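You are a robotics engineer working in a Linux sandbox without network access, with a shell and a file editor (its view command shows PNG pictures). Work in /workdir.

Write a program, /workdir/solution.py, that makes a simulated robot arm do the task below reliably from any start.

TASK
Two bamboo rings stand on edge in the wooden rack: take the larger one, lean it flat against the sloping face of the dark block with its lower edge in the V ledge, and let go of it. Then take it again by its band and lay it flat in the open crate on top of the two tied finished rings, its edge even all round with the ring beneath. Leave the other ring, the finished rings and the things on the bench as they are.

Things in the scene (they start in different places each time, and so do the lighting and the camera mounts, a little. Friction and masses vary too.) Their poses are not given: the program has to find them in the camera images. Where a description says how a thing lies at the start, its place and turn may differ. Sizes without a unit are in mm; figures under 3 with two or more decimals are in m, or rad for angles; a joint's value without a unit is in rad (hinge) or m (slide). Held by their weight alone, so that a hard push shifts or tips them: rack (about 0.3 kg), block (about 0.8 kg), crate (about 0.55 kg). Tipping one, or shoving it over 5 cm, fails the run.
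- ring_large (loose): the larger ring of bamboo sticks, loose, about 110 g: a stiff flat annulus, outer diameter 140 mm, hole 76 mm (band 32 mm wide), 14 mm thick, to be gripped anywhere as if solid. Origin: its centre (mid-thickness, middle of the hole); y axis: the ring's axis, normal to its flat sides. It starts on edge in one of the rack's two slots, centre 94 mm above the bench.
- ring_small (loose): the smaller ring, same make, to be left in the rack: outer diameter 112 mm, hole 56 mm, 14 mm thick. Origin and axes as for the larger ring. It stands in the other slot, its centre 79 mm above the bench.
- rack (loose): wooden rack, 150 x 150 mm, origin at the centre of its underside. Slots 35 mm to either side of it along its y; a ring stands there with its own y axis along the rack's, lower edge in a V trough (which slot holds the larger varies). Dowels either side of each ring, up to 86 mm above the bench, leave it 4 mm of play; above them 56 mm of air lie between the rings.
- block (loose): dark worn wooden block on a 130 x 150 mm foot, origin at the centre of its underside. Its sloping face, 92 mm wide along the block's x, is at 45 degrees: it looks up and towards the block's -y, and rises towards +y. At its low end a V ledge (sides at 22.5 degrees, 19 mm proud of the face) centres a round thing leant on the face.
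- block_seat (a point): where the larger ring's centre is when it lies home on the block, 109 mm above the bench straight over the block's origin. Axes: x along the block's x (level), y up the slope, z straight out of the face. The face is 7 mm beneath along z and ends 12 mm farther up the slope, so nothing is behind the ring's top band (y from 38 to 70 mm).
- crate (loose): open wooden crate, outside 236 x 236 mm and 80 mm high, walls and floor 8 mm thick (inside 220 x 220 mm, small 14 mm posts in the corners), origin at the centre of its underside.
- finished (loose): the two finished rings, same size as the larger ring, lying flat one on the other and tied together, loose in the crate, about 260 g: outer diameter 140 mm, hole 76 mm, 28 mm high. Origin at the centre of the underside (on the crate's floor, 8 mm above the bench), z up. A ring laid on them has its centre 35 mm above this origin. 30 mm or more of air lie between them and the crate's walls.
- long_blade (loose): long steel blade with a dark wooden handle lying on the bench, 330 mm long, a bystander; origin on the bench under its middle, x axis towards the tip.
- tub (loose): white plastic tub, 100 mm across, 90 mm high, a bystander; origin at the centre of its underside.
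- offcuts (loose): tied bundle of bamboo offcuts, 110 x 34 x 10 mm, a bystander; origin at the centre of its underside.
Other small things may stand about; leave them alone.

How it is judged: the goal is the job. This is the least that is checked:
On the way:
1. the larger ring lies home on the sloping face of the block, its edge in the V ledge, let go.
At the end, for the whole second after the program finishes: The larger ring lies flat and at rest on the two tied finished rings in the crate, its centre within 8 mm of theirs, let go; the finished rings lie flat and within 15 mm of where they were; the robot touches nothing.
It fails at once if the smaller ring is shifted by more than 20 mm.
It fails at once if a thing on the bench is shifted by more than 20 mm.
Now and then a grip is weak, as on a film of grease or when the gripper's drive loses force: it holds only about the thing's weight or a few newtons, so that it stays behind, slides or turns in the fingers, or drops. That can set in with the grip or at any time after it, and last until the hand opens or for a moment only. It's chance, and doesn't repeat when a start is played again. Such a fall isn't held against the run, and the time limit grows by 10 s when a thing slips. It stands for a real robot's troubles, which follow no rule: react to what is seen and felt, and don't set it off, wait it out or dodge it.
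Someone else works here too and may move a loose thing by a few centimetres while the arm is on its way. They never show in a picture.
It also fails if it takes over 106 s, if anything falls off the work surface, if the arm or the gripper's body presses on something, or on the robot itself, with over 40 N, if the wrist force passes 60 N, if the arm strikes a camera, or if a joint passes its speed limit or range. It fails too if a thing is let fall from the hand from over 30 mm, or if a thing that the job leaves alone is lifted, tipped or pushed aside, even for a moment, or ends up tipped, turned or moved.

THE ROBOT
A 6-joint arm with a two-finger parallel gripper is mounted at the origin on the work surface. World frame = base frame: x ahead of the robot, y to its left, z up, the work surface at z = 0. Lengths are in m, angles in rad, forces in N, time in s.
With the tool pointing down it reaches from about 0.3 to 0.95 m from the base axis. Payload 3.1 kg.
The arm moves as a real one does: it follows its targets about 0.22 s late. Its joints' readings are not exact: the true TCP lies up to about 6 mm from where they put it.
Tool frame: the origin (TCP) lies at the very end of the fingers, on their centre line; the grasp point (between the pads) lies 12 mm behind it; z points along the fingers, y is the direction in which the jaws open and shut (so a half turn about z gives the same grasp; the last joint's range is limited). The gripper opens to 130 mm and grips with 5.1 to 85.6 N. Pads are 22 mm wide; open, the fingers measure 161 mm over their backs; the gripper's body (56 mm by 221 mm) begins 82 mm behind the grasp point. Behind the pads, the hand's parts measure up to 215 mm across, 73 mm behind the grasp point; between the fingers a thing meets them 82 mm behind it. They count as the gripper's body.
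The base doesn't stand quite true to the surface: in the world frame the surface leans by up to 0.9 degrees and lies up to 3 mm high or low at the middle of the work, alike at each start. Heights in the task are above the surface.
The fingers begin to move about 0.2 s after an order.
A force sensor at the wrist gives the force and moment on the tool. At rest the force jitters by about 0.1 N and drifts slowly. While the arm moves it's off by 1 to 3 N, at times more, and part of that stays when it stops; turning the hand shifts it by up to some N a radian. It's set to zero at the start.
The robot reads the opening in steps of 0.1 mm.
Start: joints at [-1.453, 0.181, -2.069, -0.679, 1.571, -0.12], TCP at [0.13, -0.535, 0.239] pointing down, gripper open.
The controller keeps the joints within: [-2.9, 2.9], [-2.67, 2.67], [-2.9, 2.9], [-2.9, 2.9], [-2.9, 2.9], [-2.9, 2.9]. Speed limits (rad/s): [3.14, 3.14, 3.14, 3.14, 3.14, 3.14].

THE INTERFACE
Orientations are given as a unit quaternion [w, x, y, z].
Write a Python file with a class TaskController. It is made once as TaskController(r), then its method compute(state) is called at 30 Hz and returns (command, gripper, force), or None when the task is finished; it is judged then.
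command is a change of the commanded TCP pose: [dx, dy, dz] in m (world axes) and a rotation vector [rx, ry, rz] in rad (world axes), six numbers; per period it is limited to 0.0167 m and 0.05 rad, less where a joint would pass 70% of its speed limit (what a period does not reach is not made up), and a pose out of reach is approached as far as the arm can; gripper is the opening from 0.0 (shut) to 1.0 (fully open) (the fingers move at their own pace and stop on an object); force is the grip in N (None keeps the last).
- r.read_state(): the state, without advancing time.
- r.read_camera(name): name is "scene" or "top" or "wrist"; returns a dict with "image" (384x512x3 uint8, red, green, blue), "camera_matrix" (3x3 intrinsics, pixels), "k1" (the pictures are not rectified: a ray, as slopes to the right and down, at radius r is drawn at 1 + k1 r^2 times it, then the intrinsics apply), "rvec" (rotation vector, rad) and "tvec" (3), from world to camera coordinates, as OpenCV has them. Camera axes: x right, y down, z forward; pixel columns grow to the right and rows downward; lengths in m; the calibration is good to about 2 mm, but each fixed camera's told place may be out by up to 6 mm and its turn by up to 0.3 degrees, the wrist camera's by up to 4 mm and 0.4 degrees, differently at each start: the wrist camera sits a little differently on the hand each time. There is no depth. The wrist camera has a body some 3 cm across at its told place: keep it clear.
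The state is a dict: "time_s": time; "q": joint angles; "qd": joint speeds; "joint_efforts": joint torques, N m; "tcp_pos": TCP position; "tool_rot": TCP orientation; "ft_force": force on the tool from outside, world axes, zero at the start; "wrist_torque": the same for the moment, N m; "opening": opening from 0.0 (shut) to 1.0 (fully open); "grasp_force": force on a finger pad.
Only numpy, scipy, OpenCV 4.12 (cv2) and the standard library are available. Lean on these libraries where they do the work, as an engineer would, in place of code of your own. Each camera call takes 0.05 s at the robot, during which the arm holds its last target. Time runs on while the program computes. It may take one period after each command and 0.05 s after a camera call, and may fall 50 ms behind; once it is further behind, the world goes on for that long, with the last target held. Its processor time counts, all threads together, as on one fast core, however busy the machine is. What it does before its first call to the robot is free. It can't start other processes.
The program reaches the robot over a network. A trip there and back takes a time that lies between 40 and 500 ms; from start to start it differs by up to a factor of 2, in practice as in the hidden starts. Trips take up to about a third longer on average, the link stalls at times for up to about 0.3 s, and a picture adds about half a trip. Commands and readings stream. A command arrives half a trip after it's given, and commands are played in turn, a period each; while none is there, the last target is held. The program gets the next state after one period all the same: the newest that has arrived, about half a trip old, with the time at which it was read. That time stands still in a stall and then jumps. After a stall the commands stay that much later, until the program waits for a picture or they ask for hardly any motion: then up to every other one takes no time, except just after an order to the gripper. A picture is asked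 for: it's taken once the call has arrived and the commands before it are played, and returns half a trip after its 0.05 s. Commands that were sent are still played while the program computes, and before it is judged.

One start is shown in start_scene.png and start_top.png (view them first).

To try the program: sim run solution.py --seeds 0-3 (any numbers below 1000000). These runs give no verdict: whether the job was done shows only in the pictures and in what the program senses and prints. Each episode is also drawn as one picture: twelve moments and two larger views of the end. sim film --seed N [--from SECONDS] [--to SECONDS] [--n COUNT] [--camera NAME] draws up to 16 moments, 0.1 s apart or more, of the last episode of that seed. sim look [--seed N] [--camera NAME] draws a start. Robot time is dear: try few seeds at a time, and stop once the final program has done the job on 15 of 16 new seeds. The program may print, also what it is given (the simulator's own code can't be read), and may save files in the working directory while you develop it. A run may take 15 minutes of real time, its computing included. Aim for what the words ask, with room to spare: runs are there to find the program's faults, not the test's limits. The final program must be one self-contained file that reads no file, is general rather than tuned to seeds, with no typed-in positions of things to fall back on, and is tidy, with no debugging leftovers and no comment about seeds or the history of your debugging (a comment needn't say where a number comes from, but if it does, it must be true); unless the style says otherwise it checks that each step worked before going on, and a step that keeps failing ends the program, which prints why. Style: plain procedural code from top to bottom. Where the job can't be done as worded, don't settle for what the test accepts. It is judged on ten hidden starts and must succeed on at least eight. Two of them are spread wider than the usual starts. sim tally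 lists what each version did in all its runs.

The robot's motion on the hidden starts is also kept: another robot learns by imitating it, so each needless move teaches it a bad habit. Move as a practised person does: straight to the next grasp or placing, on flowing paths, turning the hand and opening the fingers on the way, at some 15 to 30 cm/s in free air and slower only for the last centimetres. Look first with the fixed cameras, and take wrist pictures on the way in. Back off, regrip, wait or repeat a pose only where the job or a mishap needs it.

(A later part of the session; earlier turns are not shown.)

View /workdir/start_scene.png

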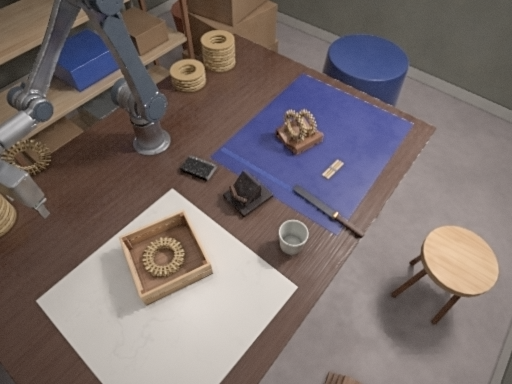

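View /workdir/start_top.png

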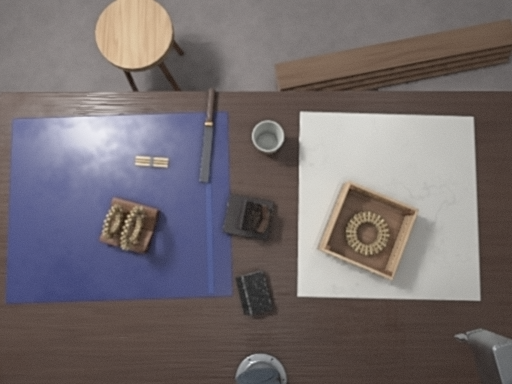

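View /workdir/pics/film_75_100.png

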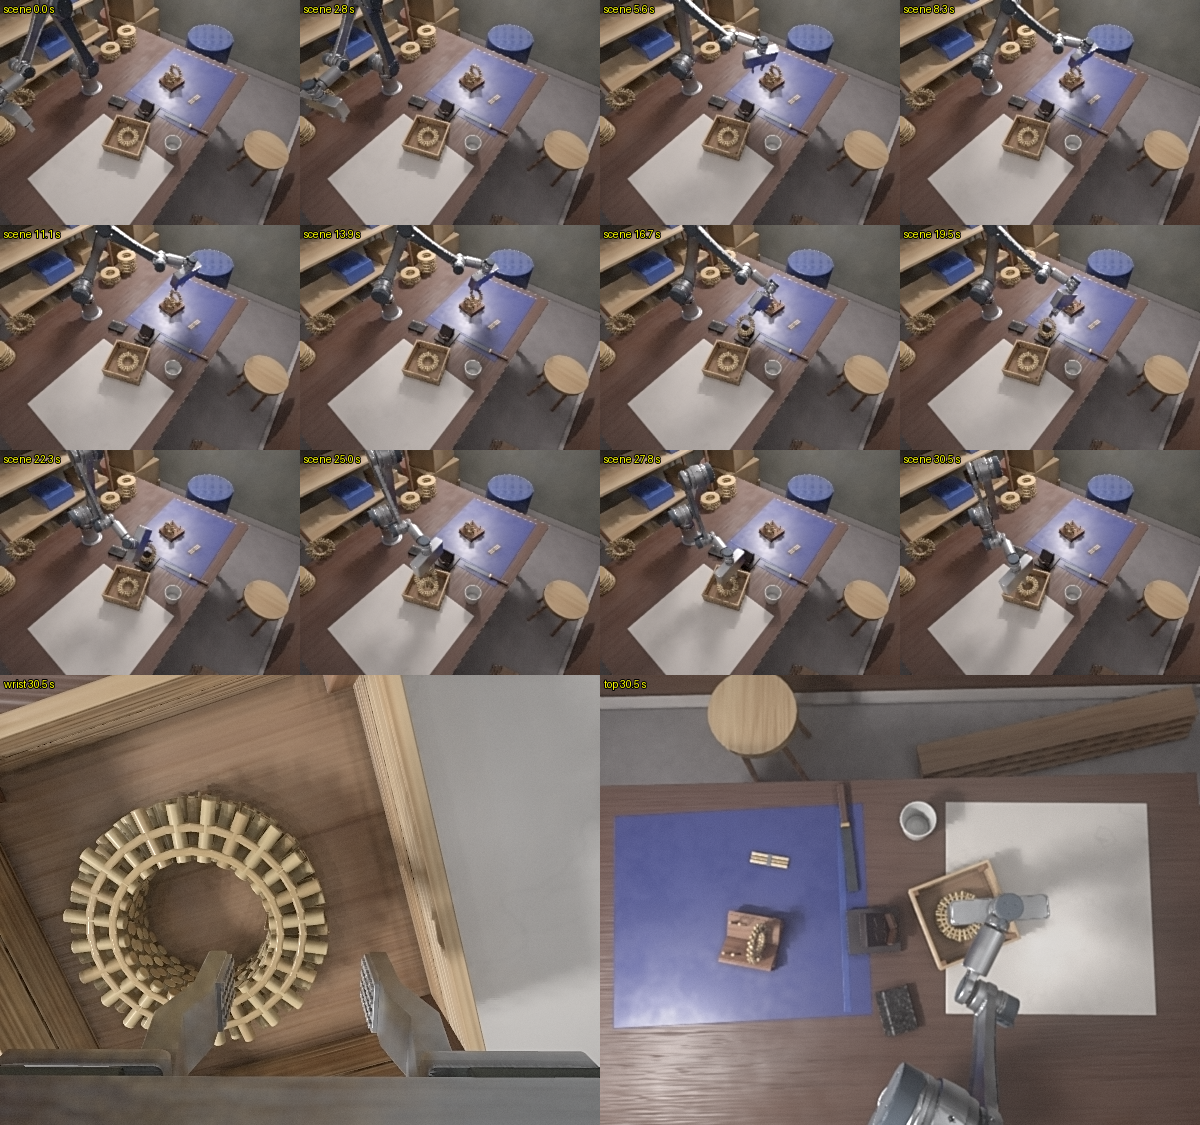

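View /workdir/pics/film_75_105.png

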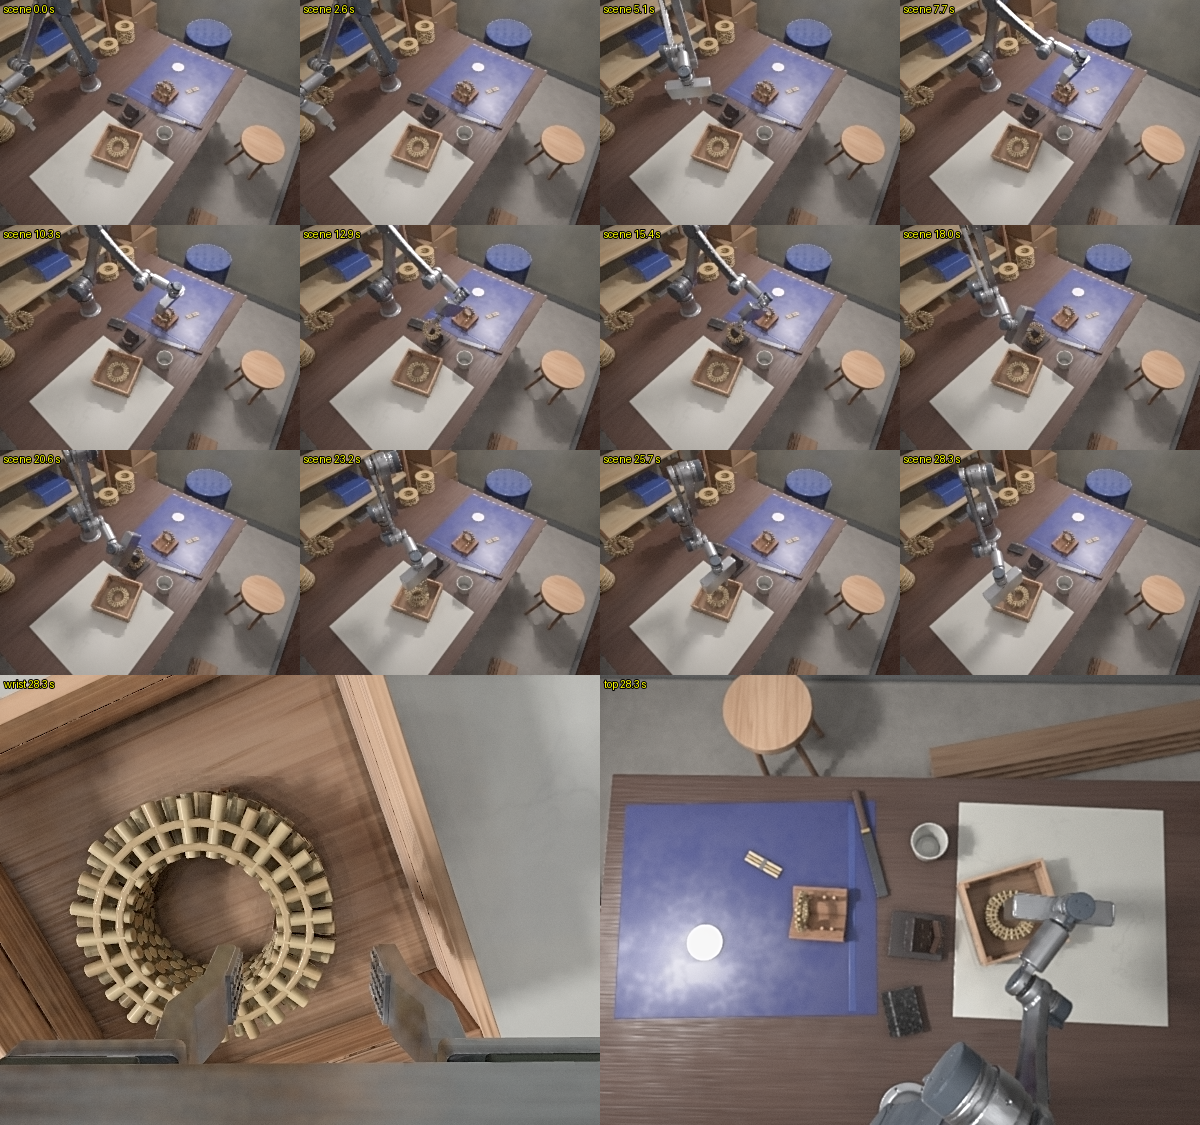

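```bash
cd /workdir && sim run solution.py --seeds 108-115; sim tally
```

```text
seed 108: ran (26.71 s, 1.23 s of it while the program computed)
  peaks (forces smoothed over 0.04 s; joint_speed as a share of its limit): {'wrist_N': 6.86, 'joint_speed': 0.38}; upsets: ['block was moved 27 mm at 11.3 s']
  printed:
    The ring lies home on the block.
    The ring lies on the finished rings, 1.8 mm off their centre.
seed 109: ran (27.27 s, 1.1 s of it while the program computed)
  peaks (forces smoothed over 0.04 s; joint_speed as a share of its limit): {'wrist_N': 5.0, 'joint_speed': 0.29}
  printed:
    The ring lies home on the block.
    The ring lies on the finished rings, 1.6 mm off their centre.
seed 110: ran (27.77 s, 0.91 s of it while the program computed)
  peaks (forces smoothed over 0.04 s; joint_speed as a share of its limit): {'wrist_N': 2.74, 'joint_speed': 0.33}
  printed:
    The ring lies home on the block.
    The ring lies on the finished rings, 0.6 mm off their centre.
seed 111: ran (24.79 s, 0.92 s of it while the program computed)
  peaks (forces smoothed over 0.04 s; joint_speed as a share of its limit): {'wrist_N': 2.42, 'joint_speed': 0.34}
  printed:
    The ring lies home on the block.
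    The ring lies on the finished rings, 1.8 mm off their centre.
seed 112: ran (26.34 s, 1.06 s of it while the program computed)
  peaks (forces smoothed over 0.04 s; joint_speed as a share of its limit): {'wrist_N': 2.67, 'joint_speed': 0.33}
  printed:
    The ring lies home on the block.
    The ring lies on the finished rings, 1.4 mm off their centre.
seed 113: ran (25.54 s, 1.02 s of it while the program computed)
  peaks (forces smoothed over 0.04 s; joint_speed as a share of its limit): {'wrist_N': 7.48, 'joint_speed': 0.3}
  printed:
    The ring lies home on the block.
    The ring lies on the finished rings, 1.4 mm off their centre.
seed 114: ran (25.61 s, 0.95 s of it while the program computed)
  peaks (forces smoothed over 0.04 s; joint_speed as a share of its limit): {'wrist_N': 4.23, 'joint_speed': 0.32}
  printed:
    The ring lies home on the block.
    The ring lies on the finished rings, 1.9 mm off their centre.
seed 115: ran (2.87 s, 0.33 s of it while the program computed)
  peaks (forces smoothed over 0.04 s; joint_speed as a share of its limit): {'wrist_N': 0.02, 'joint_speed': 0.0}
  printed:
    Stopped: the rack with its two rings is not in the top picture.
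seed 108 drawn, picture: /workdir/pics/film_83_108.png
seed 109 drawn, picture: /workdir/pics/film_83_109.png
seed 110 drawn, picture: /workdir/pics/film_83_110.png
seed 111 drawn, picture: /workdir/pics/film_83_111.png
seed 112 drawn, picture: /workdir/pics/film_83_112.png
seed 113 drawn, picture: /workdir/pics/film_83_113.png
seed 114 drawn, picture: /workdir/pics/film_83_114.png
8 run
version 1, dev/cap.py: 4 runs, on seeds 0-3; peak wrist force 0 N, highest fall 0 mm, largest shift of a thing to be left alone 0 mm
version 2, dev/survey.py: 2 runs, on seeds 1-2; peak wrist force 2 N, highest fall 0 mm, largest shift of a thing to be left alone 0 mm
version 3, dev/cap.py: 20 runs, on seeds 4-23; peak wrist force 0 N, highest fall 0 mm, largest shift of a thing to be left alone 0 mm
version 4, dev/inst.py: 1 runs, on seeds 1; peak wrist force 3 N, highest fall 0 mm, largest shift of a thing to be left alone 0 mm
version 5, dev/inst.py: 4 runs, on seeds 0-3; peak wrist force 9 N, highest fall 22 mm, largest shift of a thing to be left alone 5 mm
version 6, dev/inst.py: 8 runs, on seeds 2,4-10; peak wrist force 43 N, highest fall 1 mm, largest shift of a thing to be left alone 1 mm
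version 7, dev/inst.py: 8 runs, on seeds 2,9-15; peak wrist force 10 N, highest fall 0 mm, largest shift of a thing to be left alone 0 mm
version 8, dev/inst.py: 8 runs, on seeds 16-23; peak wrist force 53 N, highest fall 64 mm, largest shift of a thing to be left alone 6 mm
version 9, dev/inst.py: 8 runs, on seeds 16-23; peak wrist force 11 N, highest fall 118 mm, largest shift of a thing to be left alone 2 mm
version 10, dev/inst.py: 4 runs, on seeds 16-17,19,22; peak wrist force 9 N, highest fall 42 mm, largest shift of a thing to be left alone 0 mm
version 11, solution.py as it stands: 16 runs, on seeds 100-115; peak wrist force 8 N, highest fall 0 mm, largest shift of a thing to be left alone 2 mm
```

```bash
cd /workdir && sim look --seed 115 --camera top; cat dev/cap.py; cat dev/coarse.py; ls data | head -80
```

```text
picture: /workdir/pics/look_3.png
import numpy as np, pickle, time, os, hashlib
class TaskController:
    def __init__(s,r):
        s.r=r
    def compute(s,state):
        d={n:s.r.read_camera(n) for n in ("top","scene","wrist")}
        d["state"]=state
        h=hashlib.md5(d["top"]["image"].tobytes()).hexdigest()[:6]
        pickle.dump(d,open(f"/workdir/data/cap_{h}.pkl","wb"))
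        print("H",h)
        return None
from common import *
exec(open('p1_vision.py').read()+open('p2_scene.py').read())
ims=[]
for s in range(24):
    d=load(f'st_{s}');t=time.time();top,scene=[make_view(d[n],camera_pose(d[n])) for n in('top','scene')]
    w=find_things(top,scene);t=time.time()-t;f=edge_field(top);g=edge_field(scene)
    print(s,round(t,2),*[six(getattr(w,k))[[0,1,5]].round(0) for k in('rack','block','crate','stack')],np.array([search_edges(top,f,BLOCK,w.block,.004,.002,[0])[0],search_edges(scene,g,BLOCK,w.block,.02,.004,[0])[0],search_edges(scene,g,BLOCK,w.block@HALF_TURN,.02,.004,[0])[0],fit_boxes(top,CRATE,w.crate,spreads(1,1,1,.1,.1,1),(2,))[1]]))
    im=canvas(d['top'])
    for m,T in((BLOCK,w.block),(CRATE,w.crate),(RACK,w.rack)): dots(im,project(top,carry(T,visible_edges(top,m,T)[0][::2])))
    dots(im,project(top,carry(w.ring,RIM*.07)),(0,0,255));dots(im,project(top,carry(w.stack,RIM*.07+UP*.014)),(0,0,255));ims.append(im[260:560,160:860])
grid(ims,3)
r_0.pkl
r_1.pkl
r_10.pkl
r_11.pkl
r_12.pkl
r_13.pkl
r_14.pkl
r_15.pkl
r_16.pkl
r_17.pkl
r_18.pkl
r_19.pkl
r_2.pkl
r_20.pkl
r_21.pkl
r_22.pkl
r_23.pkl
r_3.pkl
r_4.pkl
r_5.pkl
r_6.pkl
r_7.pkl
r_8.pkl
r_9.pkl
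st_0.pkl
st_1.pkl
st_10.pkl
st_11.pkl
st_12.pkl
st_13.pkl
st_14.pkl
st_15.pkl
st_16.pkl
st_17.pkl
st_18.pkl
st_19.pkl
st_2.pkl
st_20.pkl
st_21.pkl
st_22.pkl
st_23.pkl
st_3.pkl
st_4.pkl
st_5.pkl
st_6.pkl
st_7.pkl
st_8.pkl
st_9.pkl
survey_1.pkl
survey_2.pkl
```

View /workdir/pics/look_3.png

```bash
cd /workdir && cat dev/common.py; python3 -c "
import cv2;print(cv2.imread('pics/look_3.png').shape)"
```

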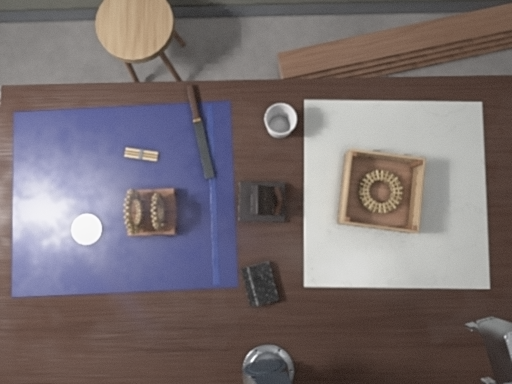

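```text
import sys,pickle,time,importlib
sys.path.insert(0,'/workdir/dev');sys.path.insert(0,'/workdir')
import numpy as np,cv2
np.set_printoptions(precision=2,suppress=True,linewidth=170)
from scipy.spatial.transform import Rotation
def tool_of(st):
    T=np.eye(4);T[:3,:3]=Rotation.from_quat(st['tool_rot'],scalar_first=True).as_matrix();T[:3,3]=st['tcp_pos'];return T
def load(n): return pickle.load(open(f'/workdir/data/{n}.pkl','rb'))
def six(T): return np.r_[T[:3,3]*1000,np.degrees(Rotation.from_matrix(T[:3,:3]).as_rotvec())]
def canvas(shot,z=2): return cv2.resize(shot['image'][...,::-1],None,fx=z,fy=z,interpolation=cv2.INTER_CUBIC)
def dots(im,uv,col=(0,255,0),z=2):
    for u in uv.reshape(-1,2): cv2.circle(im,tuple(np.int32(((u+.5)*z-.5)*16)),12,col,-1,cv2.LINE_AA,4)
def grid(ims,n,f='/workdir/m.png'):
    ims=list(ims)+[np.zeros_like(ims[0])]*(-len(ims)%n)
    cv2.imwrite(f,np.vstack([np.hstack(ims[i:i+n]) for i in range(0,len(ims),n)]))
(384, 512, 3)
```

```bash
cd /workdir/dev && export OMP_NUM_THREADS=1 && cp ../pics/look_3.png ../data/top_115.png && cat > t6.py <<'E'
from common import *
exec(open('p1_vision.py').read()+open('p2_scene.py').read())
def info(top):
    f=edge_field(top);crate,stack=find_crate(top,f)
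    t=hiding_boxes(top, crate, [box((-122, 122), (-122, 122), (0, 82))])
    colour, found = bamboo(t) * t.free, []
    for point in peaks(t, colour, 140 * MM, 90 * MM, 2):
        window = ring_window(t, colour, point, 130 * MM)
        guesses = [on_bench(point, turn) for turn in np.arange(0, 360, 10) * DEG]
        found.append((*search_rings(window, RACK_RINGS, guesses, 45 * MM)[0], window))
    sc=[round(float(x[0]),1) for x in found]
    _, rack, window = max(found, key=lambda item: item[0])
    rack, filled = fit_outline(window, RACK_RINGS, rack, spreads(8, 8, 0, 0, 0, 8))
    m=draw_rings(top,[(stack,STACK)],(0,0),colour.shape,1)>0
    m2=draw_rings(top,placed(rack,RACK_RINGS),(0,0),colour.shape,1)>0
    return sc,round(float(filled),2),six(rack)[[0,1,5]].round(),np.percentile(top.hsv[...,0][m],[25,50,75]),np.percentile(top.hsv[...,0][m2],[25,50,75]),colour
for s in range(24):
    d=load(f'st_{s}')['top'];print(s,*info(make_view(d,camera_pose(d)))[:-1])
d['image']=cv2.imread('../data/top_115.png')[...,::-1].copy()
top=make_view(d,camera_pose(d));r=info(top);print(115,*r[:-1])
c=np.s_[130:260,100:200]
z=lambda a:cv2.resize(a,None,fx=5,fy=5,interpolation=cv2.INTER_NEAREST)
grid([z(d['image'][c][...,::-1]),z(cv2.cvtColor(np.uint8(r[-1][c]*255),cv2.COLOR_GRAY2BGR)),z(cv2.applyColorMap(np.uint8(np.clip(top.hsv[...,0][c]*5,0,255)),cv2.COLORMAP_JET))],3)
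E
python3 t6.py
```

View /workdir/m.png

```text
0 [733.9, -153.0] 0.84 [501. 324. 158.] [33.15 34.61 35.5 ] [29.43 32.78 34.35]
1 [425.2, -200.9] 0.7 [597. 368.   4.] [33.27 34.75 35.61] [28.02 31.02 33.27]
2 [600.0, -119.3] 0.82 [586. 292.  -0.] [32.47 33.85 34.67] [29.47 32.3  33.87]
3 [804.4, -213.7] 0.85 [411. 378.  22.] [33.65 35.32 36.1 ] [30.62 33.5  35.11]
4 [655.6, -215.9] 0.8 [ 486.  366. -176.] [33.02 34.63 35.51] [29.16 32.03 33.71]
5 [561.4, -123.3] 0.79 [590. 317.   6.] [32.   33.83 34.8 ] [29.05 32.04 33.61]
6 [346.4, -223.6] 0.62 [473. 401. -17.] [32.53 34.3  35.19] [27.58 30.52 32.54]
7 [751.6, -172.8] 0.88 [ 444.  279. -172.] [32.9  35.08 35.97] [30.28 33.45 35.19]
8 [712.1, -219.1] 0.78 [ 389.  447. -146.] [32.53 33.91 34.58] [29.23 31.63 33.29]
9 [684.6, -158.5] 0.89 [ 467.  243. -178.] [32.91 34.38 35.16] [29.87 32.72 34.52]
10 [283.1, -247.7] 0.6 [ 592.  386. -173.] [32.93 34.71 35.51] [25.73 29.78 31.82]
11 [797.2, -185.3] 0.84 [ 467.  414. -180.] [33.23 34.75 35.65] [30.23 32.87 34.3 ]
12 [807.7, -144.7] 0.87 [407. 367. 173.] [33.13 34.7  35.58] [30.   33.22 34.76]
13 [139.9, -231.1] 0.53 [596. 330.   3.] [32.52 33.89 34.66] [26.28 29.47 31.71]
14 [599.2, -268.3] 0.87 [466. 233.  24.] [32.39 34.08 34.88] [29.52 32.35 33.77]
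15 [396.1, -194.3] 0.67 [497. 328. 161.] [33.5  34.93 35.72] [26.17 30.39 32.38]
16 [654.9, -154.8] 0.84 [546. 278. 151.] [33.82 35.17 35.9 ] [29.3  32.59 34.18]
17 [483.9, -228.0] 0.73 [ 571.  301. -179.] [32.8  34.43 35.12] [27.44 31.17 33.04]
18 [626.5, -42.2] 0.78 [430. 384. -22.] [33.36 34.45 35.15] [29.64 32.49 34.17]
19 [362.9, -211.1] 0.64 [601. 324. 141.] [32.62 34.5  35.4 ] [26.23 30.13 31.95]
20 [554.4, -163.6] 0.83 [553. 248.  -5.] [31.92 33.24 33.97] [29.36 32.55 34.16]
21 [308.4, -193.6] 0.71 [495. 210. -38.] [33.2  34.89 35.76] [26.81 30.12 32.29]
22 [448.1, -273.8] 0.81 [539. 185.  13.] [31.76 33.6  34.49] [28.3  31.56 33.54]
23 [672.9, -121.1] 0.84 [593. 308.  -8.] [32.85 34.26 35.03] [29.75 32.41 33.94]
115 [-182.6, -238.6] 0.22 [499. 375.  89.] [33.11 34.94 35.73] [17.34 24.94 31.02]
```

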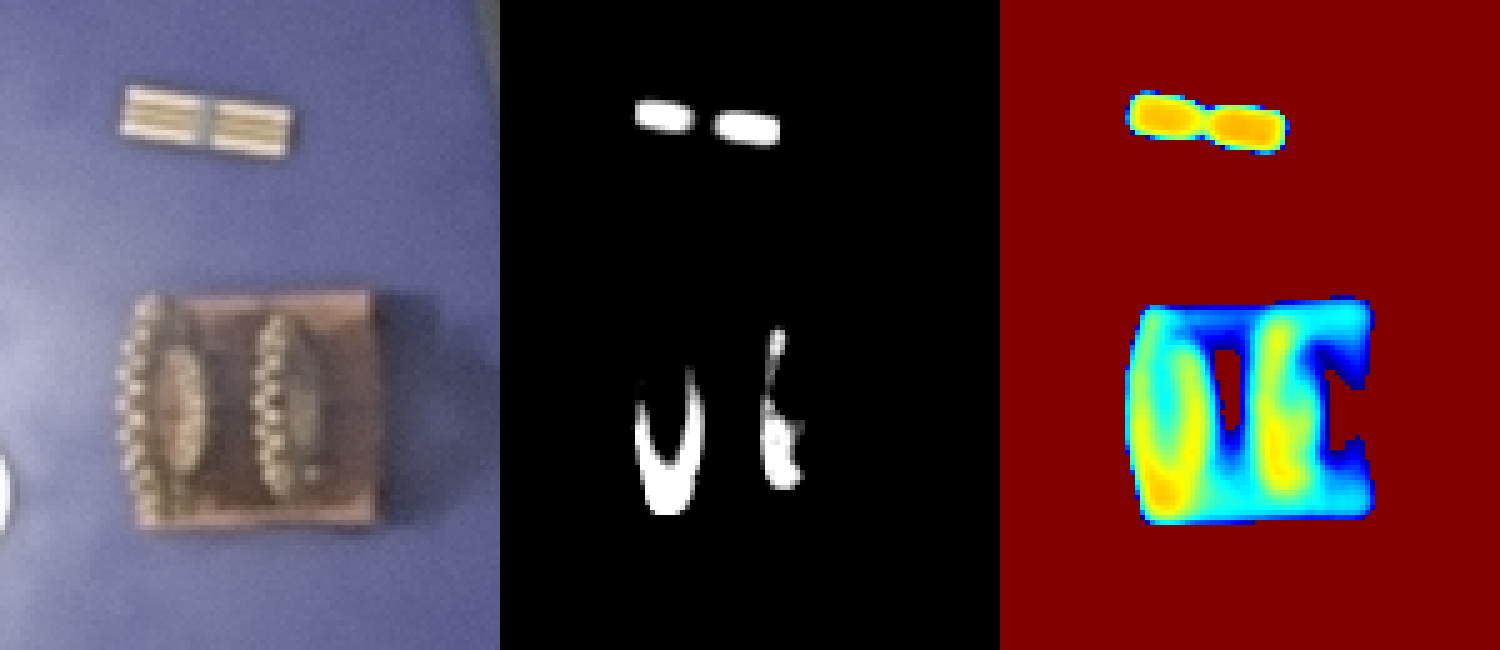

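```bash
cd /workdir && time (for s in $(seq 100 114) $(seq 200 259); do p=$(sim look --seed $s --camera top | awk '{print $2}'); cp $p data/top_$s.png; done); ls data/top_* | wc -l; sim tally | tail -1
```

```text
76
version 11, solution.py as it stands: 16 runs, on seeds 100-115; peak wrist force 8 N, highest fall 0 mm, largest shift of a thing to be left alone 2 mm

real	2m22.538s
user	0m2.547s
sys	0m0.690s
```

```bash
cd /workdir/dev && export OMP_NUM_THREADS=1 && cat > t7.py <<'E'
from common import *
import glob,re
exec(open('p1_vision.py').read()+open('p2_scene.py').read())
def tryhue(t,h):
    hue,sat=t.hsv[...,0],t.hsv[...,1]
    colour, found = ramp(hue-np.float32(h),-1.5,1.5)*(hue<55)*ramp(sat,.12,.22) * t.free, []
    for point in peaks(t, colour, 140 * MM, 90 * MM, 2):
        window = ring_window(t, colour, point, 130 * MM)
        guesses = [on_bench(point, turn) for turn in np.arange(0, 360, 10) * DEG]
        found.append((*search_rings(window, RACK_RINGS, guesses, 45 * MM)[0], window))
    sc, rack, window = max(found, key=lambda item: item[0])
    rack, filled = fit_outline(window, RACK_RINGS, rack, spreads(8, 8, 0, 0, 0, 8))
    return f"{sc:5.0f} {filled:.2f} "+"%4.0f %4.0f %4.0f"%tuple(six(rack)[[0,1,5]])
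d=load('st_23')['top']
for f in sorted(glob.glob('../data/top_*.png')):
    d['image']=cv2.imread(f)[...,::-1].copy()
    top=make_view(d,camera_pose(d))
    try: crate,stack=find_crate(top,edge_field(top))
    except JobFailed as e: print(f,e);continue
    t=hiding_boxes(top, crate, [box((-122, 122), (-122, 122), (0, 82))])
    print(f[-7:-4],*[tryhue(t,h) for h in (29,26,23,20)],sep=' | ')
E
python3 t7.py
```

```text
100 |  -113 0.39  449  447  -16 |   439 0.65  447  446  -10 |  1013 0.92  991 -200   90 |  1157 0.98  988 -201   84
101 |   598 0.82  535  289  -16 |   816 0.95  535  287  -15 |   952 0.89 1007 -203   91 |  1105 0.96 1004 -220   90
102 |   336 0.62  480  377  -20 |   721 0.83  480  375  -19 |   880 0.91  480  375  163 |  1131 0.97  977 -222   83
103 |   823 0.85  494  431 -172 |  1027 0.95  494  428 -172 |  1126 0.97 1010 -181   91 |  1160 0.99 1006 -180   90
104 |   554 0.89  440  227  151 |   667 0.97  440  227  152 |  1020 0.93  995 -203   90 |  1173 0.99  990 -200   82
105 |   687 0.91  530  252  177 |   801 0.97  530  252  177 |  1036 0.93  980 -220   90 |  1126 0.98  977 -233   90
106 |   552 0.90  480  179  160 |   635 0.96  481  178  160 |   649 0.97  481  179  160 |  1111 0.97  985 -220   91
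107 |   644 0.88  449  238 -168 |   766 0.96  448  238 -168 |  1087 0.96  990 -203   90 |  1136 0.98  986 -200   90
108 |   656 0.93  484  223  -24 |   769 0.97  484  222  -23 |  1149 0.98  965 -272   81 |  1179 0.99  961 -271   80
109 |   707 0.92  467  233    1 |   815 0.97  466  232    1 |  1164 0.98  984 -220   82 |  1184 0.99  980 -219   80
110 |   724 0.83  474  399 -164 |   897 0.92  474  397 -165 |   999 0.96  472  393 -167 |  1158 0.98  974 -234   83
111 |   581 0.86  524  228   11 |   740 0.95  524  228   11 |   766 0.97  521  226    9 |  1185 0.99  980 -219   80
112 |   644 0.84  571  307  177 |   827 0.94  570  305  177 |   889 0.97  569  303  176 |  1101 0.96  990 -200   90
113 |   519 0.84  417  189  -11 |  1101 0.97  974 -248   89 |  1142 0.98  971 -247   83 |  1166 0.99  968 -246   82
114 |   690 0.96  418  174   16 |  1072 0.94 1008 -200   90 |  1156 0.98 1005 -201   83 |  1175 0.99 1002 -201   82
115 |  -183 0.22  499  375   89 |    59 0.50  499  372    3 |   292 0.63  496  372    7 |  1064 0.94 1004 -183   91
200 |   772 0.81  433  447   19 |  1133 0.98  990 -200   90 |  1169 0.99  986 -201   83 |  1181 0.99  983 -200   80
201 |   433 0.72  454  313   18 |   714 0.88  453  312   17 |  1135 0.97  968 -246   82 |  1186 0.99  966 -259   72
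202 |   651 0.94  360  205  -21 |   696 0.97  361  205  -19 |  1150 0.98  970 -233   81 |  1182 0.99  968 -245   74
203 |   691 0.84  558  344   12 |   861 0.93  557  342   11 |  1147 0.98  993 -202   82 |  1181 0.99  987 -200   80
204 |   882 0.90  391  379 -169 |  1013 0.96  391  376 -170 |  1147 0.98  965 -273   83 |  1176 0.99  961 -271   80
205 |   775 0.84  523  408  161 |  1091 0.96  998 -201   90 |  1163 0.98  994 -200   82 |  1180 0.99  991 -200   81
206 |   431 0.73  600  242  -28 |   646 0.86  599  242  -28 |   928 0.90  971 -349 -133 |  1150 0.98  971 -247   82
207 |   621 0.88  526  235  163 |   983 0.91 1005 -183   91 |  1158 0.99  999 -180   90 |  1173 0.99  997 -181   82
208 |   792 0.93  491  284 -170 |   873 0.98  490  284 -171 |   876 0.98  490  283 -172 |  1182 0.99 1003 -200   80
209 |   677 0.82  345  356  177 |   918 0.94  346  356  177 |  1004 0.97  346  354  179 |  1094 0.96  979 -235   90
210 |   809 0.83  416  453   -4 |  1032 0.92  417  450   -3 |  1155 0.97  418  444   -2 |  1181 0.99  990 -200   80
211 |   687 0.89  637  239  162 |   809 0.96  637  239  161 |  1145 0.98  998 -222   84 |  1180 0.99  994 -220   81
212 |   471 0.81  400  188 -180 |   641 0.95  400  188 -180 |  1126 0.97  993 -222   84 |  1177 0.99  988 -219   82
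213 |   272 0.59  485  419 -163 |   629 0.77  486  418 -167 |  1172 0.99  971 -233   80 |  1196 0.99  969 -246   71
214 |   235 0.59  366  278   13 |   580 0.79  365  277   14 |   759 0.90  364  276 -164 |  1143 0.98  977 -236   82
215 |   751 0.95  528  277 -161 |   820 0.98  527  276 -163 |  1185 0.99  955 -291   80 |  1200 0.99  952 -291   70
216 |   668 0.86  464  295  -14 |   807 0.94  464  293  -14 |  1149 0.98 1008 -200   84 |  1180 0.99 1004 -200   80
217 |   745 0.83  516  438 -166 |   987 0.94  517  434 -168 |  1118 0.97  995 -201   90 |  1165 0.98  991 -201   83
218 |   688 0.85  520  326 -177 |   858 0.94  520  325 -177 |   926 0.97  520  322 -179 |  1145 0.98  997 -180   89
219 |   579 0.80  457  297 -169 |   785 0.92  457  297 -169 |   882 0.97  456  296 -169 |  1134 0.98  977 -234   84
220 |   348 0.74  502  187  175 |   553 0.90  500  187  175 |   955 0.90  998 -204   90 |  1162 0.98  995 -221   83
221 |   456 0.71  362  317 -146 |   774 0.88  362  316 -147 |  1179 0.99  961 -285   80 |  1204 0.99  959 -298   60
222 |   360 0.72  530  220  -19 |   624 0.88  529  220  -19 |  1053 0.94  967 -347 -140 |  1188 0.99  969 -285   73
223 |   654 0.85  651  255  147 |   784 0.92  650  254  147 |   855 0.96  649  252  147 |  1160 0.98  981 -221   83
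224 |    19 0.46  399  435   19 |   541 0.71  399  434   16 |  1133 0.97  990 -201   83 |  1180 0.99  986 -200   80
225 |   702 0.88  426  292  170 |   882 0.98  426  292  171 |  1144 0.97  980 -220   82 |  1184 0.99  974 -219   80
226 |   260 0.59  418  308 -163 |   559 0.78  418  308 -164 |   710 0.88  418  308 -165 |  1163 0.98  984 -219   83
227 |   264 0.59  534  391  -19 |   681 0.80  534  391  -17 |   847 0.88  534  388  -18 |  1129 0.97 1006 -180   90
228 |   651 0.78  545  411  -24 |   926 0.92  545  409  -23 |  1069 0.98 1014 -200   90 |  1138 0.99 1011 -200   89
229 |   564 0.85  556  219  179 |   711 0.96  556  219  179 |  1128 0.98  981 -219   90 |  1171 0.99  977 -219   80
230 |   542 0.88  576  207  176 |   670 0.96  575  207  175 |  1113 0.95  974 -321 -141 |  1164 0.98  973 -233   81
231 |   -82 0.40  464  421 -159 |   575 0.72  988 -225   83 |  1142 0.98  983 -221   84 |  1180 0.99  981 -232   81
232 |   626 0.82  456  303    6 |   782 0.91  457  301    6 |  1163 0.98  998 -201   83 |  1181 0.99  994 -200   81
233 |   807 0.83  392  425   -1 |   981 0.91  393  421   -0 |  1125 0.97  395  415    0 |  1156 0.99  990 -180   90
234 |   661 0.81  449  356   22 |   853 0.91  448  354   21 |  1152 0.99  998 -200   90 |  1177 0.99  994 -197   82
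235 |   310 0.65  473  301    9 |   596 0.81  473  301    8 |   749 0.89  473  300    8 |  1188 0.99  956 -285   72
236 |   629 0.83  526  398   34 |   856 0.93  525  394   32 |   962 0.96  521  392 -161 |  1109 0.96 1000 -200   90
237 |   690 0.90  537  262    9 |   808 0.96  535  259    8 |   826 0.97  533  256    7 |  1157 0.98  993 -221   83
238 |   550 0.79  464  278    0 |   794 0.92  464  277    0 |   867 0.96  465  273    1 |  1176 0.99  994 -219   80
239 |   821 0.95  401  261 -161 |   864 0.97  402  260 -161 |  1083 0.95 1009 -201   90 |  1161 0.98 1005 -201   83
240 |   661 0.79  539  408 -178 |   901 0.91  538  406 -178 |  1016 0.96  536  401 -179 |  1181 0.99  971 -232   80
241 |   753 0.83  520  395  179 |   951 0.93  520  392  179 |  1059 0.94 1000 -183   92 |  1119 0.97  997 -182   90
242 |   647 0.85  464  290   -6 |   812 0.94  464  289   -6 |  1115 0.97  996 -220   90 |  1168 0.99  992 -221   83
243 |   706 0.88  427  308 -176 |   870 0.96  427  307 -176 |   927 0.98  428  305 -174 |  1174 0.99  997 -201   81
244 |   691 0.90  453  262 -173 |   822 0.97  454  261 -173 |  1151 0.98 1000 -180   90 |  1177 0.99  996 -180   80
../data/top_245.png the crate with the finished rings is not in the top picture
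246 |   659 0.80  456  362   19 |   872 0.91  455  360   18 |  1023 0.93  986 -222   91 |  1167 0.98  981 -219   82
247 |   730 0.93  401  251 -166 |   835 0.98  401  250 -166 |   856 0.98  401  249 -163 |  1068 0.95  983 -203   91
248 |   477 0.76  528  288 -160 |   705 0.90  527  288 -161 |  1117 0.97  998 -201   90 |  1182 0.99  994 -219   80
249 |   223 0.56  958  398  -78 |   605 0.77  478  370 -180 |   828 0.88  477  370 -179 |  1183 0.98  962 -285   71
250 |   442 0.66  470  444   18 |   771 0.82  469  443   18 |   924 0.89  469  441   17 |  1139 0.98  999 -180   90
251 |   716 0.87  544  326  -24 |   873 0.95  544  323  -24 |  1159 0.98  990 -221   83 |  1182 0.99  987 -219   80
252 |   714 0.83  398  395 -147 |   941 0.93  398  394 -148 |  1181 0.99  983 -219   80 |  1191 0.99  980 -219   70
253 |   216 0.58  474  363   22 |   533 0.75  473  362   22 |   800 0.83  960 -289   89 |  1194 0.99  952 -297   71
254 |   334 0.68  570  256  -39 |   626 0.86  570  255  -38 |  1051 0.94  998 -204   89 |  1185 0.99  994 -233   71
255 |   475 0.77  654  210  -20 |   775 0.81  997 -221   90 |  1125 0.97  994 -220   90 |  1166 0.98  991 -220   82
256 |   747 0.84  451  436 -147 |   972 0.94  451  433 -149 |  1078 0.95 1001 -182   91 |  1163 0.98 1000 -200   81
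257 |   453 0.76  425  249   18 |   700 0.90  425  249   17 |  1177 0.99  974 -232   80 |  1195 0.99  970 -232   70
258 |   699 0.82  375  370   15 |   930 0.92  375  368   14 |  1059 0.97  376  364   14 |  1182 0.99  984 -219   80
259 |   471 0.72  477  329   -1 |   783 0.89  476  327   -1 |  1130 0.97  974 -221   84 |  1178 0.99  973 -232   81
```

```bash
cd /workdir/dev && python3 - <<'E'
from common import *
grid([cv2.imread(f'../data/top_{s}.png') for s in (245,249,231,224)],2)
for s in range(0,24,3):
    d=load(f'st_{s}')
    for n in('top','scene'):
        R=cv2.Rodrigues(np.array(d[n]['rvec']))[0];print(n,-R.T@np.ravel(d[n]['tvec'])*1000,R[2],d[n]['camera_matrix'][0][0],end=' | ')
    print()
E
```

View /workdir/m.png

```text
top [ 475.94   16.45 1227.57] [ 0.1 -0.  -1. ] 371.49310096210115 | scene [ 999.17 -545.11 1149.46] [-0.33  0.45 -0.83] 347.41316989898274 | 
top [ 483.03   27.24 1254.79] [ 0.07  0.01 -1.  ] 371.49310096210115 | scene [1017.63 -554.42 1136.43] [-0.34  0.44 -0.83] 347.41316989898274 | 
top [ 496.25   12.03 1241.29] [ 0.08 -0.   -1.  ] 371.49310096210115 | scene [1001.07 -552.65 1142.47] [-0.33  0.46 -0.82] 347.41316989898274 | 
top [ 468.93   26.38 1253.34] [ 0.11 -0.01 -0.99] 371.49310096210115 | scene [1006.57 -538.14 1122.12] [-0.33  0.46 -0.82] 347.41316989898274 | 
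top [ 476.98   35.49 1240.89] [ 0.09 -0.02 -1.  ] 371.49310096210115 | scene [1005.05 -539.52 1145.75] [-0.33  0.44 -0.84] 347.41316989898274 | 
top [ 465.98   31.02 1253.94] [ 0.09  0.   -1.  ] 371.49310096210115 | scene [1000.98 -569.86 1121.03] [-0.33  0.48 -0.82] 347.41316989898274 | 
top [ 479.03    9.67 1250.15] [ 0.07  0.02 -1.  ] 371.49310096210115 | scene [1010.69 -542.4  1116.22] [-0.35  0.45 -0.82] 347.41316989898274 | 
top [ 490.32   43.18 1238.36] [ 0.09 -0.03 -1.  ] 371.49310096210115 | scene [1000.29 -564.7  1150.07] [-0.32  0.47 -0.82] 347.41316989898274 |
```

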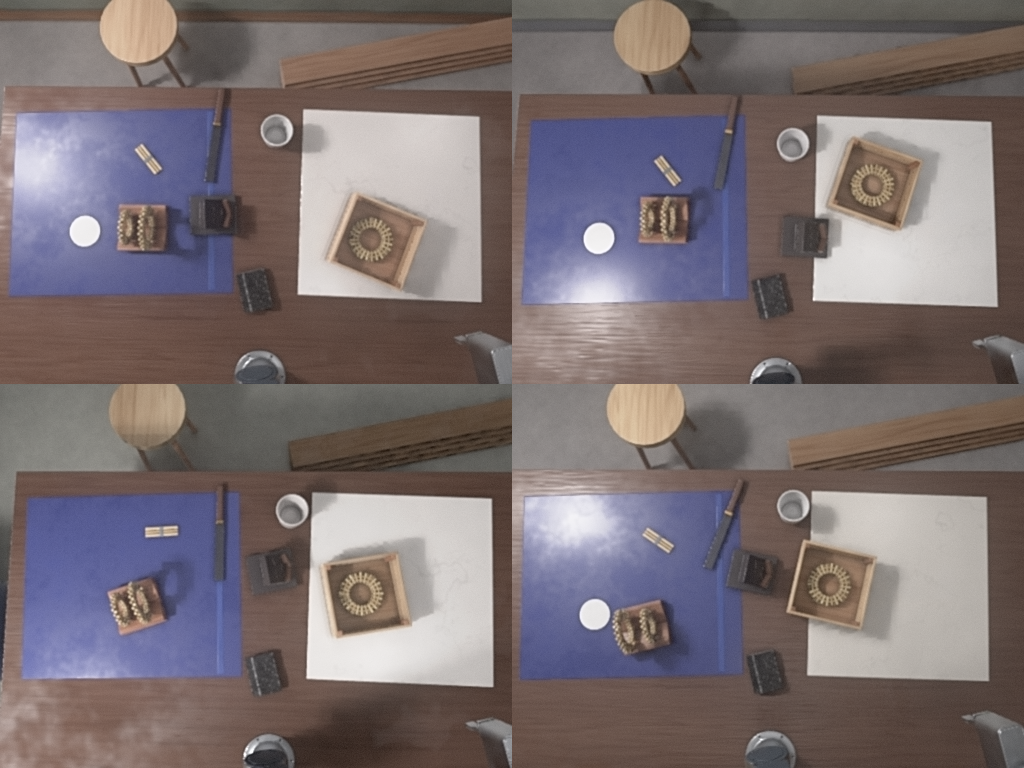

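```bash
cd /workdir/dev && export OMP_NUM_THREADS=1 && cat > t8.py <<'E'
from common import *
import glob,re
exec(open('p1_vision.py').read()+open('p2_scene.py').read())
def views():
    for s in range(24):
        d=load(f'st_{s}')['top'];yield s,d
    for f in sorted(glob.glob('../data/top_*.png')):
        d=dict(d);d['image']=cv2.imread(f)[...,::-1].copy();yield int(f[-7:-4]),d
if __name__=='__main__':
  for s,d in views():
    top=make_view(d,camera_pose(d));field=edge_field(top)
    yellow = ramp(top.hsv[..., 0], 27, 37) * (top.hsv[..., 0] < 55) * ramp(top.hsv[..., 1], 0.12, 0.22)
    found = []
    for point in peaks(top, yellow, 140 * MM, STACK_HEIGHT, 3):
        found.append(search_edges(top, field, CRATE, on_bench(point), 45 * MM, 3 * MM,np.arange(-45, 45, 5) * DEG))
    crate, quality = fit_boxes(top, CRATE, max(found, key=lambda item: item[0])[1],spreads(5, 5, 1, 0.1, 0.1, 3), (2, 2))
    stack = pose(crate[:3, 3] + STACK_HEIGHT * UP)
    window = ring_window(top, bamboo(top, crate), stack[:3, 3], 105 * MM)
    stack = search_rings(window, ONE_STACK, [stack], 25 * MM)[0][1]
    stack, filled = fit_outline(window, ONE_STACK, stack, spreads(5, 5, 0, 0, 0, 0))
    m=draw_rings(top,[(stack,STACK)],(0,0),yellow.shape,1)>0
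    mm=np.zeros(yellow.shape,np.uint8);fill_hull(mm,project(top,carry(crate,np.vstack([corners(w) for w in CRATE.boxes]))),1)
    print(s,np.array([f[0] for f in found]),round(quality,2),round(float(filled),2),((stack-crate)[:2,3]*1000).round(),np.percentile(top.hsv[...,0][m],[25,50,75]),np.percentile(top.hsv[...,0][(mm>0)&~m],[50,75]))
E
python3 t8.py
```

```text
0 [0.57 0.2  0.21] 0.65 0.84 [-3.  3.] [33.15 34.61 35.5 ] [25.4  26.42]
1 [0.58 0.18 0.19] 0.61 0.85 [-5.  8.] [33.27 34.75 35.61] [27.87 29.7 ]
2 [0.59 0.25 0.1 ] 0.49 0.72 [ 1. -0.] [32.47 33.85 34.67] [25.36 27.21]
3 [0.58 0.24 0.3 ] 0.62 0.89 [1. 8.] [33.65 35.32 36.1 ] [26.81 29.54]
4 [0.57 0.23 0.25] 0.58 0.83 [-10.  11.] [33.02 34.63 35.51] [26.16 28.38]
5 [0.54 0.2  0.2 ] 0.59 0.69 [-8. 14.] [32.   33.83 34.8 ] [25.09 28.27]
6 [0.56 0.17 0.15] 0.62 0.77 [-7.  0.] [32.53 34.3  35.19] [25.41 27.17]
7 [0.56 0.2  0.15] 0.65 0.83 [-10.   3.] [32.9  35.08 35.97] [26.16 28.3 ]
8 [0.58 0.22 0.08] 0.62 0.74 [2. 7.] [32.53 33.91 34.58] [25.68 27.05]
9 [0.56 0.23 0.1 ] 0.78 0.81 [-7. -0.] [32.91 34.38 35.16] [25.63 26.57]
10 [0.6  0.18 0.24] 0.7 0.82 [ 4. -4.] [32.93 34.71 35.51] [26.83 29.26]
11 [0.58 0.19 0.25] 0.61 0.86 [-9. 11.] [33.23 34.75 35.65] [27.38 28.25]
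12 [0.52 0.29 0.08] 0.63 0.84 [-4.  7.] [33.13 34.7  35.58] [27.23 28.21]
13 [0.56 0.18 0.2 ] 0.59 0.74 [3. 3.] [32.52 33.89 34.66] [27.09 28.71]
14 [0.54 0.21 0.18] 0.57 0.75 [-3. -6.] [32.39 34.08 34.88] [25.49 27.55]
15 [0.52 0.21 0.19] 0.55 0.88 [7. 3.] [33.5  34.93 35.72] [28.26 31.  ]
16 [0.57 0.18 0.17] 0.72 0.9 [-4. -6.] [33.82 35.17 35.9 ] [26.54 29.31]
17 [0.54 0.23 0.21] 0.58 0.8 [-6. -3.] [32.8  34.43 35.12] [26.82 28.46]
18 [0.56 0.21 0.23] 0.73 0.86 [-2. -5.] [33.36 34.45 35.15] [29.37 30.98]
19 [0.57 0.2  0.19] 0.69 0.79 [ 7. 11.] [32.62 34.5  35.4 ] [25.58 26.94]
20 [0.56 0.21 0.08] 0.67 0.58 [ 6. -1.] [31.92 33.24 33.97] [24.94 27.07]
21 [0.55 0.18 0.2 ] 0.67 0.86 [-8.  5.] [33.2  34.89 35.76] [25.89 26.93]
22 [0.56 0.19 0.22] 0.64 0.65 [6. 6.] [31.76 33.6  34.49] [25.3 28. ]
23 [0.54 0.21 0.2 ] 0.59 0.8 [ 9. -2.] [32.85 34.26 35.03] [27.38 30.08]
100 [0.55 0.26 0.17] 0.61 0.84 [-4.  6.] [33.33 34.35 35.01] [26.77 29.28]
101 [0.48 0.23 0.17] 0.6 0.8 [ 2. -0.] [33.14 34.15 34.71] [26.57 28.08]
102 [0.55 0.21 0.23] 0.71 0.67 [-4. 14.] [31.77 33.75 34.6 ] [25.59 29.44]
103 [0.51 0.22 0.23] 0.62 0.89 [-1. -3.] [33.56 34.85 35.65] [28.39 31.5 ]
104 [0.51 0.19 0.24] 0.58 0.75 [ 8. 11.] [32.57 34.01 34.74] [26.55 30.08]
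105 [0.51 0.24 0.13] 0.57 0.85 [-10.   4.] [33.37 34.58 35.24] [25.52 26.31]
106 [0.57 0.18 0.09] 0.62 0.73 [-0. 10.] [32.27 34.05 34.9 ] [23.53 25.15]
107 [0.52 0.25 0.14] 0.56 0.93 [1. 1.] [34.17 35.58 36.28] [27.61 29.  ]
108 [0.5  0.21 0.27] 0.55 0.79 [-1.  4.] [33.02 34.1  34.64] [26.78 29.13]
109 [0.56 0.22 0.2 ] 0.61 0.93 [-1. -6.] [34.17 35.86 36.73] [27.42 29.82]
110 [0.54 0.24 0.17] 0.63 0.73 [-12.   9.] [32.33 33.93 34.82] [24.95 26.77]
111 [0.55 0.22 0.22] 0.58 0.74 [-5. -8.] [32.35 34.01 34.98] [25.15 28.22]
112 [0.5  0.19 0.11] 0.52 0.69 [ 5. -2.] [32.03 33.76 34.62] [24.17 25.73]
113 [0.51 0.17 0.08] 0.62 0.98 [ 4. -0.] [34.88 35.72 36.4 ] [30.07 32.22]
114 [0.53 0.32 0.2 ] 0.5 0.94 [ 7. -5.] [34.31 35.18 35.72] [28.31 30.27]
115 [0.53 0.26 0.11] 0.62 0.84 [ 7. -3.] [33.11 34.94 35.73] [25.7  29.98]
200 [0.54 0.2  0.21] 0.64 0.95 [ 2. -5.] [34.47 35.51 36.13] [30.21 32.17]
201 [0.59 0.21 0.26] 0.63 0.8 [-5.  5.] [32.88 34.26 34.93] [25.7  27.33]
202 [0.53 0.23 0.21] 0.62 0.94 [-3.  2.] [34.25 35.72 36.51] [29.68 33.54]
203 [0.52 0.2  0.17] 0.56 0.91 [5. 3.] [33.93 35.25 36.04] [26.88 29.77]
204 [0.51 0.23 0.25] 0.58 0.91 [-10. -11.] [33.89 35.25 36.  ] [27.62 30.13]
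205 [0.56 0.25 0.22] 0.52 0.94 [ 6. -2.] [34.28 35.38 36.2 ] [27.87 29.34]
206 [0.5  0.21 0.22] 0.5 0.87 [-8. -2.] [33.37 34.81 35.54] [27.45 30.92]
207 [0.52 0.17 0.23] 0.6 0.92 [2. 8.] [34.09 35.11 35.77] [28.84 32.05]
208 [0.55 0.2  0.25] 0.66 0.89 [ 1. 10.] [33.72 35.7  36.66] [26.93 32.02]
209 [0.51 0.2  0.16] 0.67 0.86 [-8.  8.] [33.42 34.6  35.29] [25.78 26.64]
210 [0.51 0.2  0.22] 0.54 0.84 [7. 2.] [33.25 34.49 35.31] [26.39 28.21]
211 [0.49 0.18 0.24] 0.55 0.91 [10. -0.] [33.97 35.51 36.34] [28.22 32.57]
212 [0.49 0.33 0.12] 0.46 0.85 [ 1. 10.] [33.45 34.77 35.52] [25.66 27.15]
213 [0.54 0.17 0.24] 0.62 0.9 [-2. -4.] [33.78 35.17 36.09] [27.37 30.28]
214 [0.48 0.19 0.15] 0.5 0.69 [-8. -8.] [32.09 33.73 34.53] [24.62 26.97]
215 [0.58 0.18 0.27] 0.6 0.89 [-1. 13.] [33.76 35.57 36.42] [27.65 30.62]
216 [0.52 0.19 0.19] 0.57 0.9 [ 1. -5.] [33.88 35.39 36.21] [27.81 31.55]
217 [0.5  0.22 0.14] 0.59 0.65 [0. 2.] [32.47 33.45 34.11] [26.61 27.32]
218 [0.57 0.22 0.29] 0.65 0.87 [12. 11.] [33.37 35.05 35.89] [26.25 29.7 ]
219 [0.52 0.2  0.2 ] 0.62 0.91 [-1.  9.] [33.89 35.39 36.24] [27.12 30.58]
220 [0.56 0.24 0.21] 0.63 0.72 [3. 5.] [32.47 33.84 34.52] [26.17 28.26]
221 [0.52 0.19 0.19] 0.64 0.92 [-3. 12.] [34.05 35.22 35.94] [28.24 32.14]
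222 [0.47 0.19 0.17] 0.52 0.93 [-4. -5.] [34.09 35.29 35.97] [28.12 30.54]
223 [0.5  0.22 0.26] 0.69 0.87 [-9.  4.] [33.31 35.04 35.89] [26.05 29.5 ]
224 [0.57 0.25 0.24] 0.57 0.77 [4. 3.] [32.66 34.11 34.83] [26.31 28.54]
225 [0.56 0.21 0.1 ] 0.68 0.75 [10.  4.] [32.68 33.97 34.64] [25.77 27.18]
226 [0.53 0.21 0.17] 0.55 0.77 [-5. -6.] [32.7  34.16 34.88] [24.21 26.52]
227 [0.53 0.2  0.15] 0.59 0.78 [10. -3.] [32.65 34.28 35.12] [24.57 26.95]
228 [0.42 0.23 0.15] 0.49 0.9 [8. 7.] [34.01 35.   35.65] [28.   29.73]
229 [0.49 0.25 0.21] 0.56 0.91 [-5.  4.] [33.99 35.2  35.9 ] [27.56 30.46]
230 [0.56 0.26 0.12] 0.63 0.89 [-6.  4.] [33.74 35.51 36.37] [26.61 27.97]
231 [0.47 0.23 0.16] 0.46 0.79 [ 1. 11.] [33.03 34.09 34.71] [26.78 28.72]
232 [0.52 0.2  0.25] 0.56 0.83 [12. 11.] [33.05 34.53 35.38] [27.85 31.06]
233 [0.57 0.28 0.23] 0.62 0.92 [-2. -4.] [33.93 35.43 36.13] [27.16 28.81]
234 [0.53 0.21 0.21] 0.7 0.92 [0. 1.] [33.9  35.09 35.86] [27.08 28.06]
235 [0.55 0.17 0.13] 0.71 0.75 [-7.  4.] [32.43 34.09 34.91] [24.77 26.22]
236 [0.57 0.16 0.17] 0.65 0.96 [-8.  2.] [34.88 35.99 36.64] [27.05 30.07]
237 [0.47 0.19 0.2 ] 0.44 0.79 [-3. 10.] [32.98 34.24 35.07] [26.62 30.53]
238 [0.49 0.21 0.12] 0.53 0.5 [-2. -3.] [31.66 32.94 33.62] [24.27 25.68]
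239 [0.52 0.27 0.19] 0.49 0.95 [-10.  -3.] [34.82 36.18 36.87] [26.28 29.65]
240 [0.55 0.23 0.15] 0.56 0.78 [-7. -6.] [32.59 34.2  34.97] [24.34 26.08]
241 [0.55 0.21 0.12] 0.68 0.82 [ 3. 10.] [33.18 34.27 34.88] [26.8  28.35]
242 [0.5  0.21 0.1 ] 0.68 0.86 [ 9. 11.] [33.51 34.84 35.67] [26.12 26.9 ]
243 [0.53 0.28 0.2 ] 0.67 0.73 [ 3. -7.] [32.36 34.05 34.85] [26.44 29.55]
244 [0.57 0.23 0.23] 0.66 0.89 [ 0. -3.] [33.6  34.99 35.79] [26.97 29.72]
245 [0.5  0.18 0.13] 0.54 0.36 [ 6. 13.] [30.3  32.13 33.33] [23.27 25.64]
246 [0.51 0.2  0.05] 0.64 0.82 [8. 8.] [32.99 34.53 35.31] [26.43 27.91]
247 [0.49 0.31 0.09] 0.51 0.88 [ 9. -6.] [33.46 34.96 35.82] [25.2  27.83]
248 [0.49 0.21 0.1 ] 0.43 0.81 [-6.  6.] [33.14 34.23 34.92] [27.91 30.86]
249 [0.48 0.2  0.13] 0.56 0.67 [-3.  1.] [32.29 33.5  34.32] [26.37 28.32]
250 [0.52 0.18 0.29] 0.65 0.82 [11.  9.] [32.81 34.86 35.83] [26.09 30.02]
251 [0.49 0.2  0.21] 0.58 0.96 [9. 2.] [34.72 35.93 36.65] [28.52 30.16]
252 [0.53 0.19 0.27] 0.6 0.86 [ 6. -4.] [33.35 34.6  35.29] [28.22 31.01]
253 [0.54 0.2  0.24] 0.65 0.7 [2. 5.] [32.05 33.87 34.67] [25.18 27.2 ]
254 [0.48 0.25 0.14] 0.55 0.83 [-7.  3.] [33.15 34.42 35.17] [27.63 30.77]
255 [0.51 0.23 0.16] 0.65 0.67 [1. 5.] [32.41 33.57 34.17] [25.77 26.29]
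256 [0.51 0.19 0.22] 0.54 0.87 [-4.  5.] [33.53 34.56 35.24] [27.32 29.27]
257 [0.59 0.2  0.31] 0.65 0.7 [7. 3.] [32.31 33.73 34.39] [25.93 27.8 ]
258 [0.54 0.22 0.21] 0.54 0.77 [-9. -1.] [32.63 34.2  35.11] [24.92 28.84]
259 [0.54 0.19 0.19] 0.56 0.68 [1. 0.] [32.46 33.6  34.18] [27.05 29.05]
```

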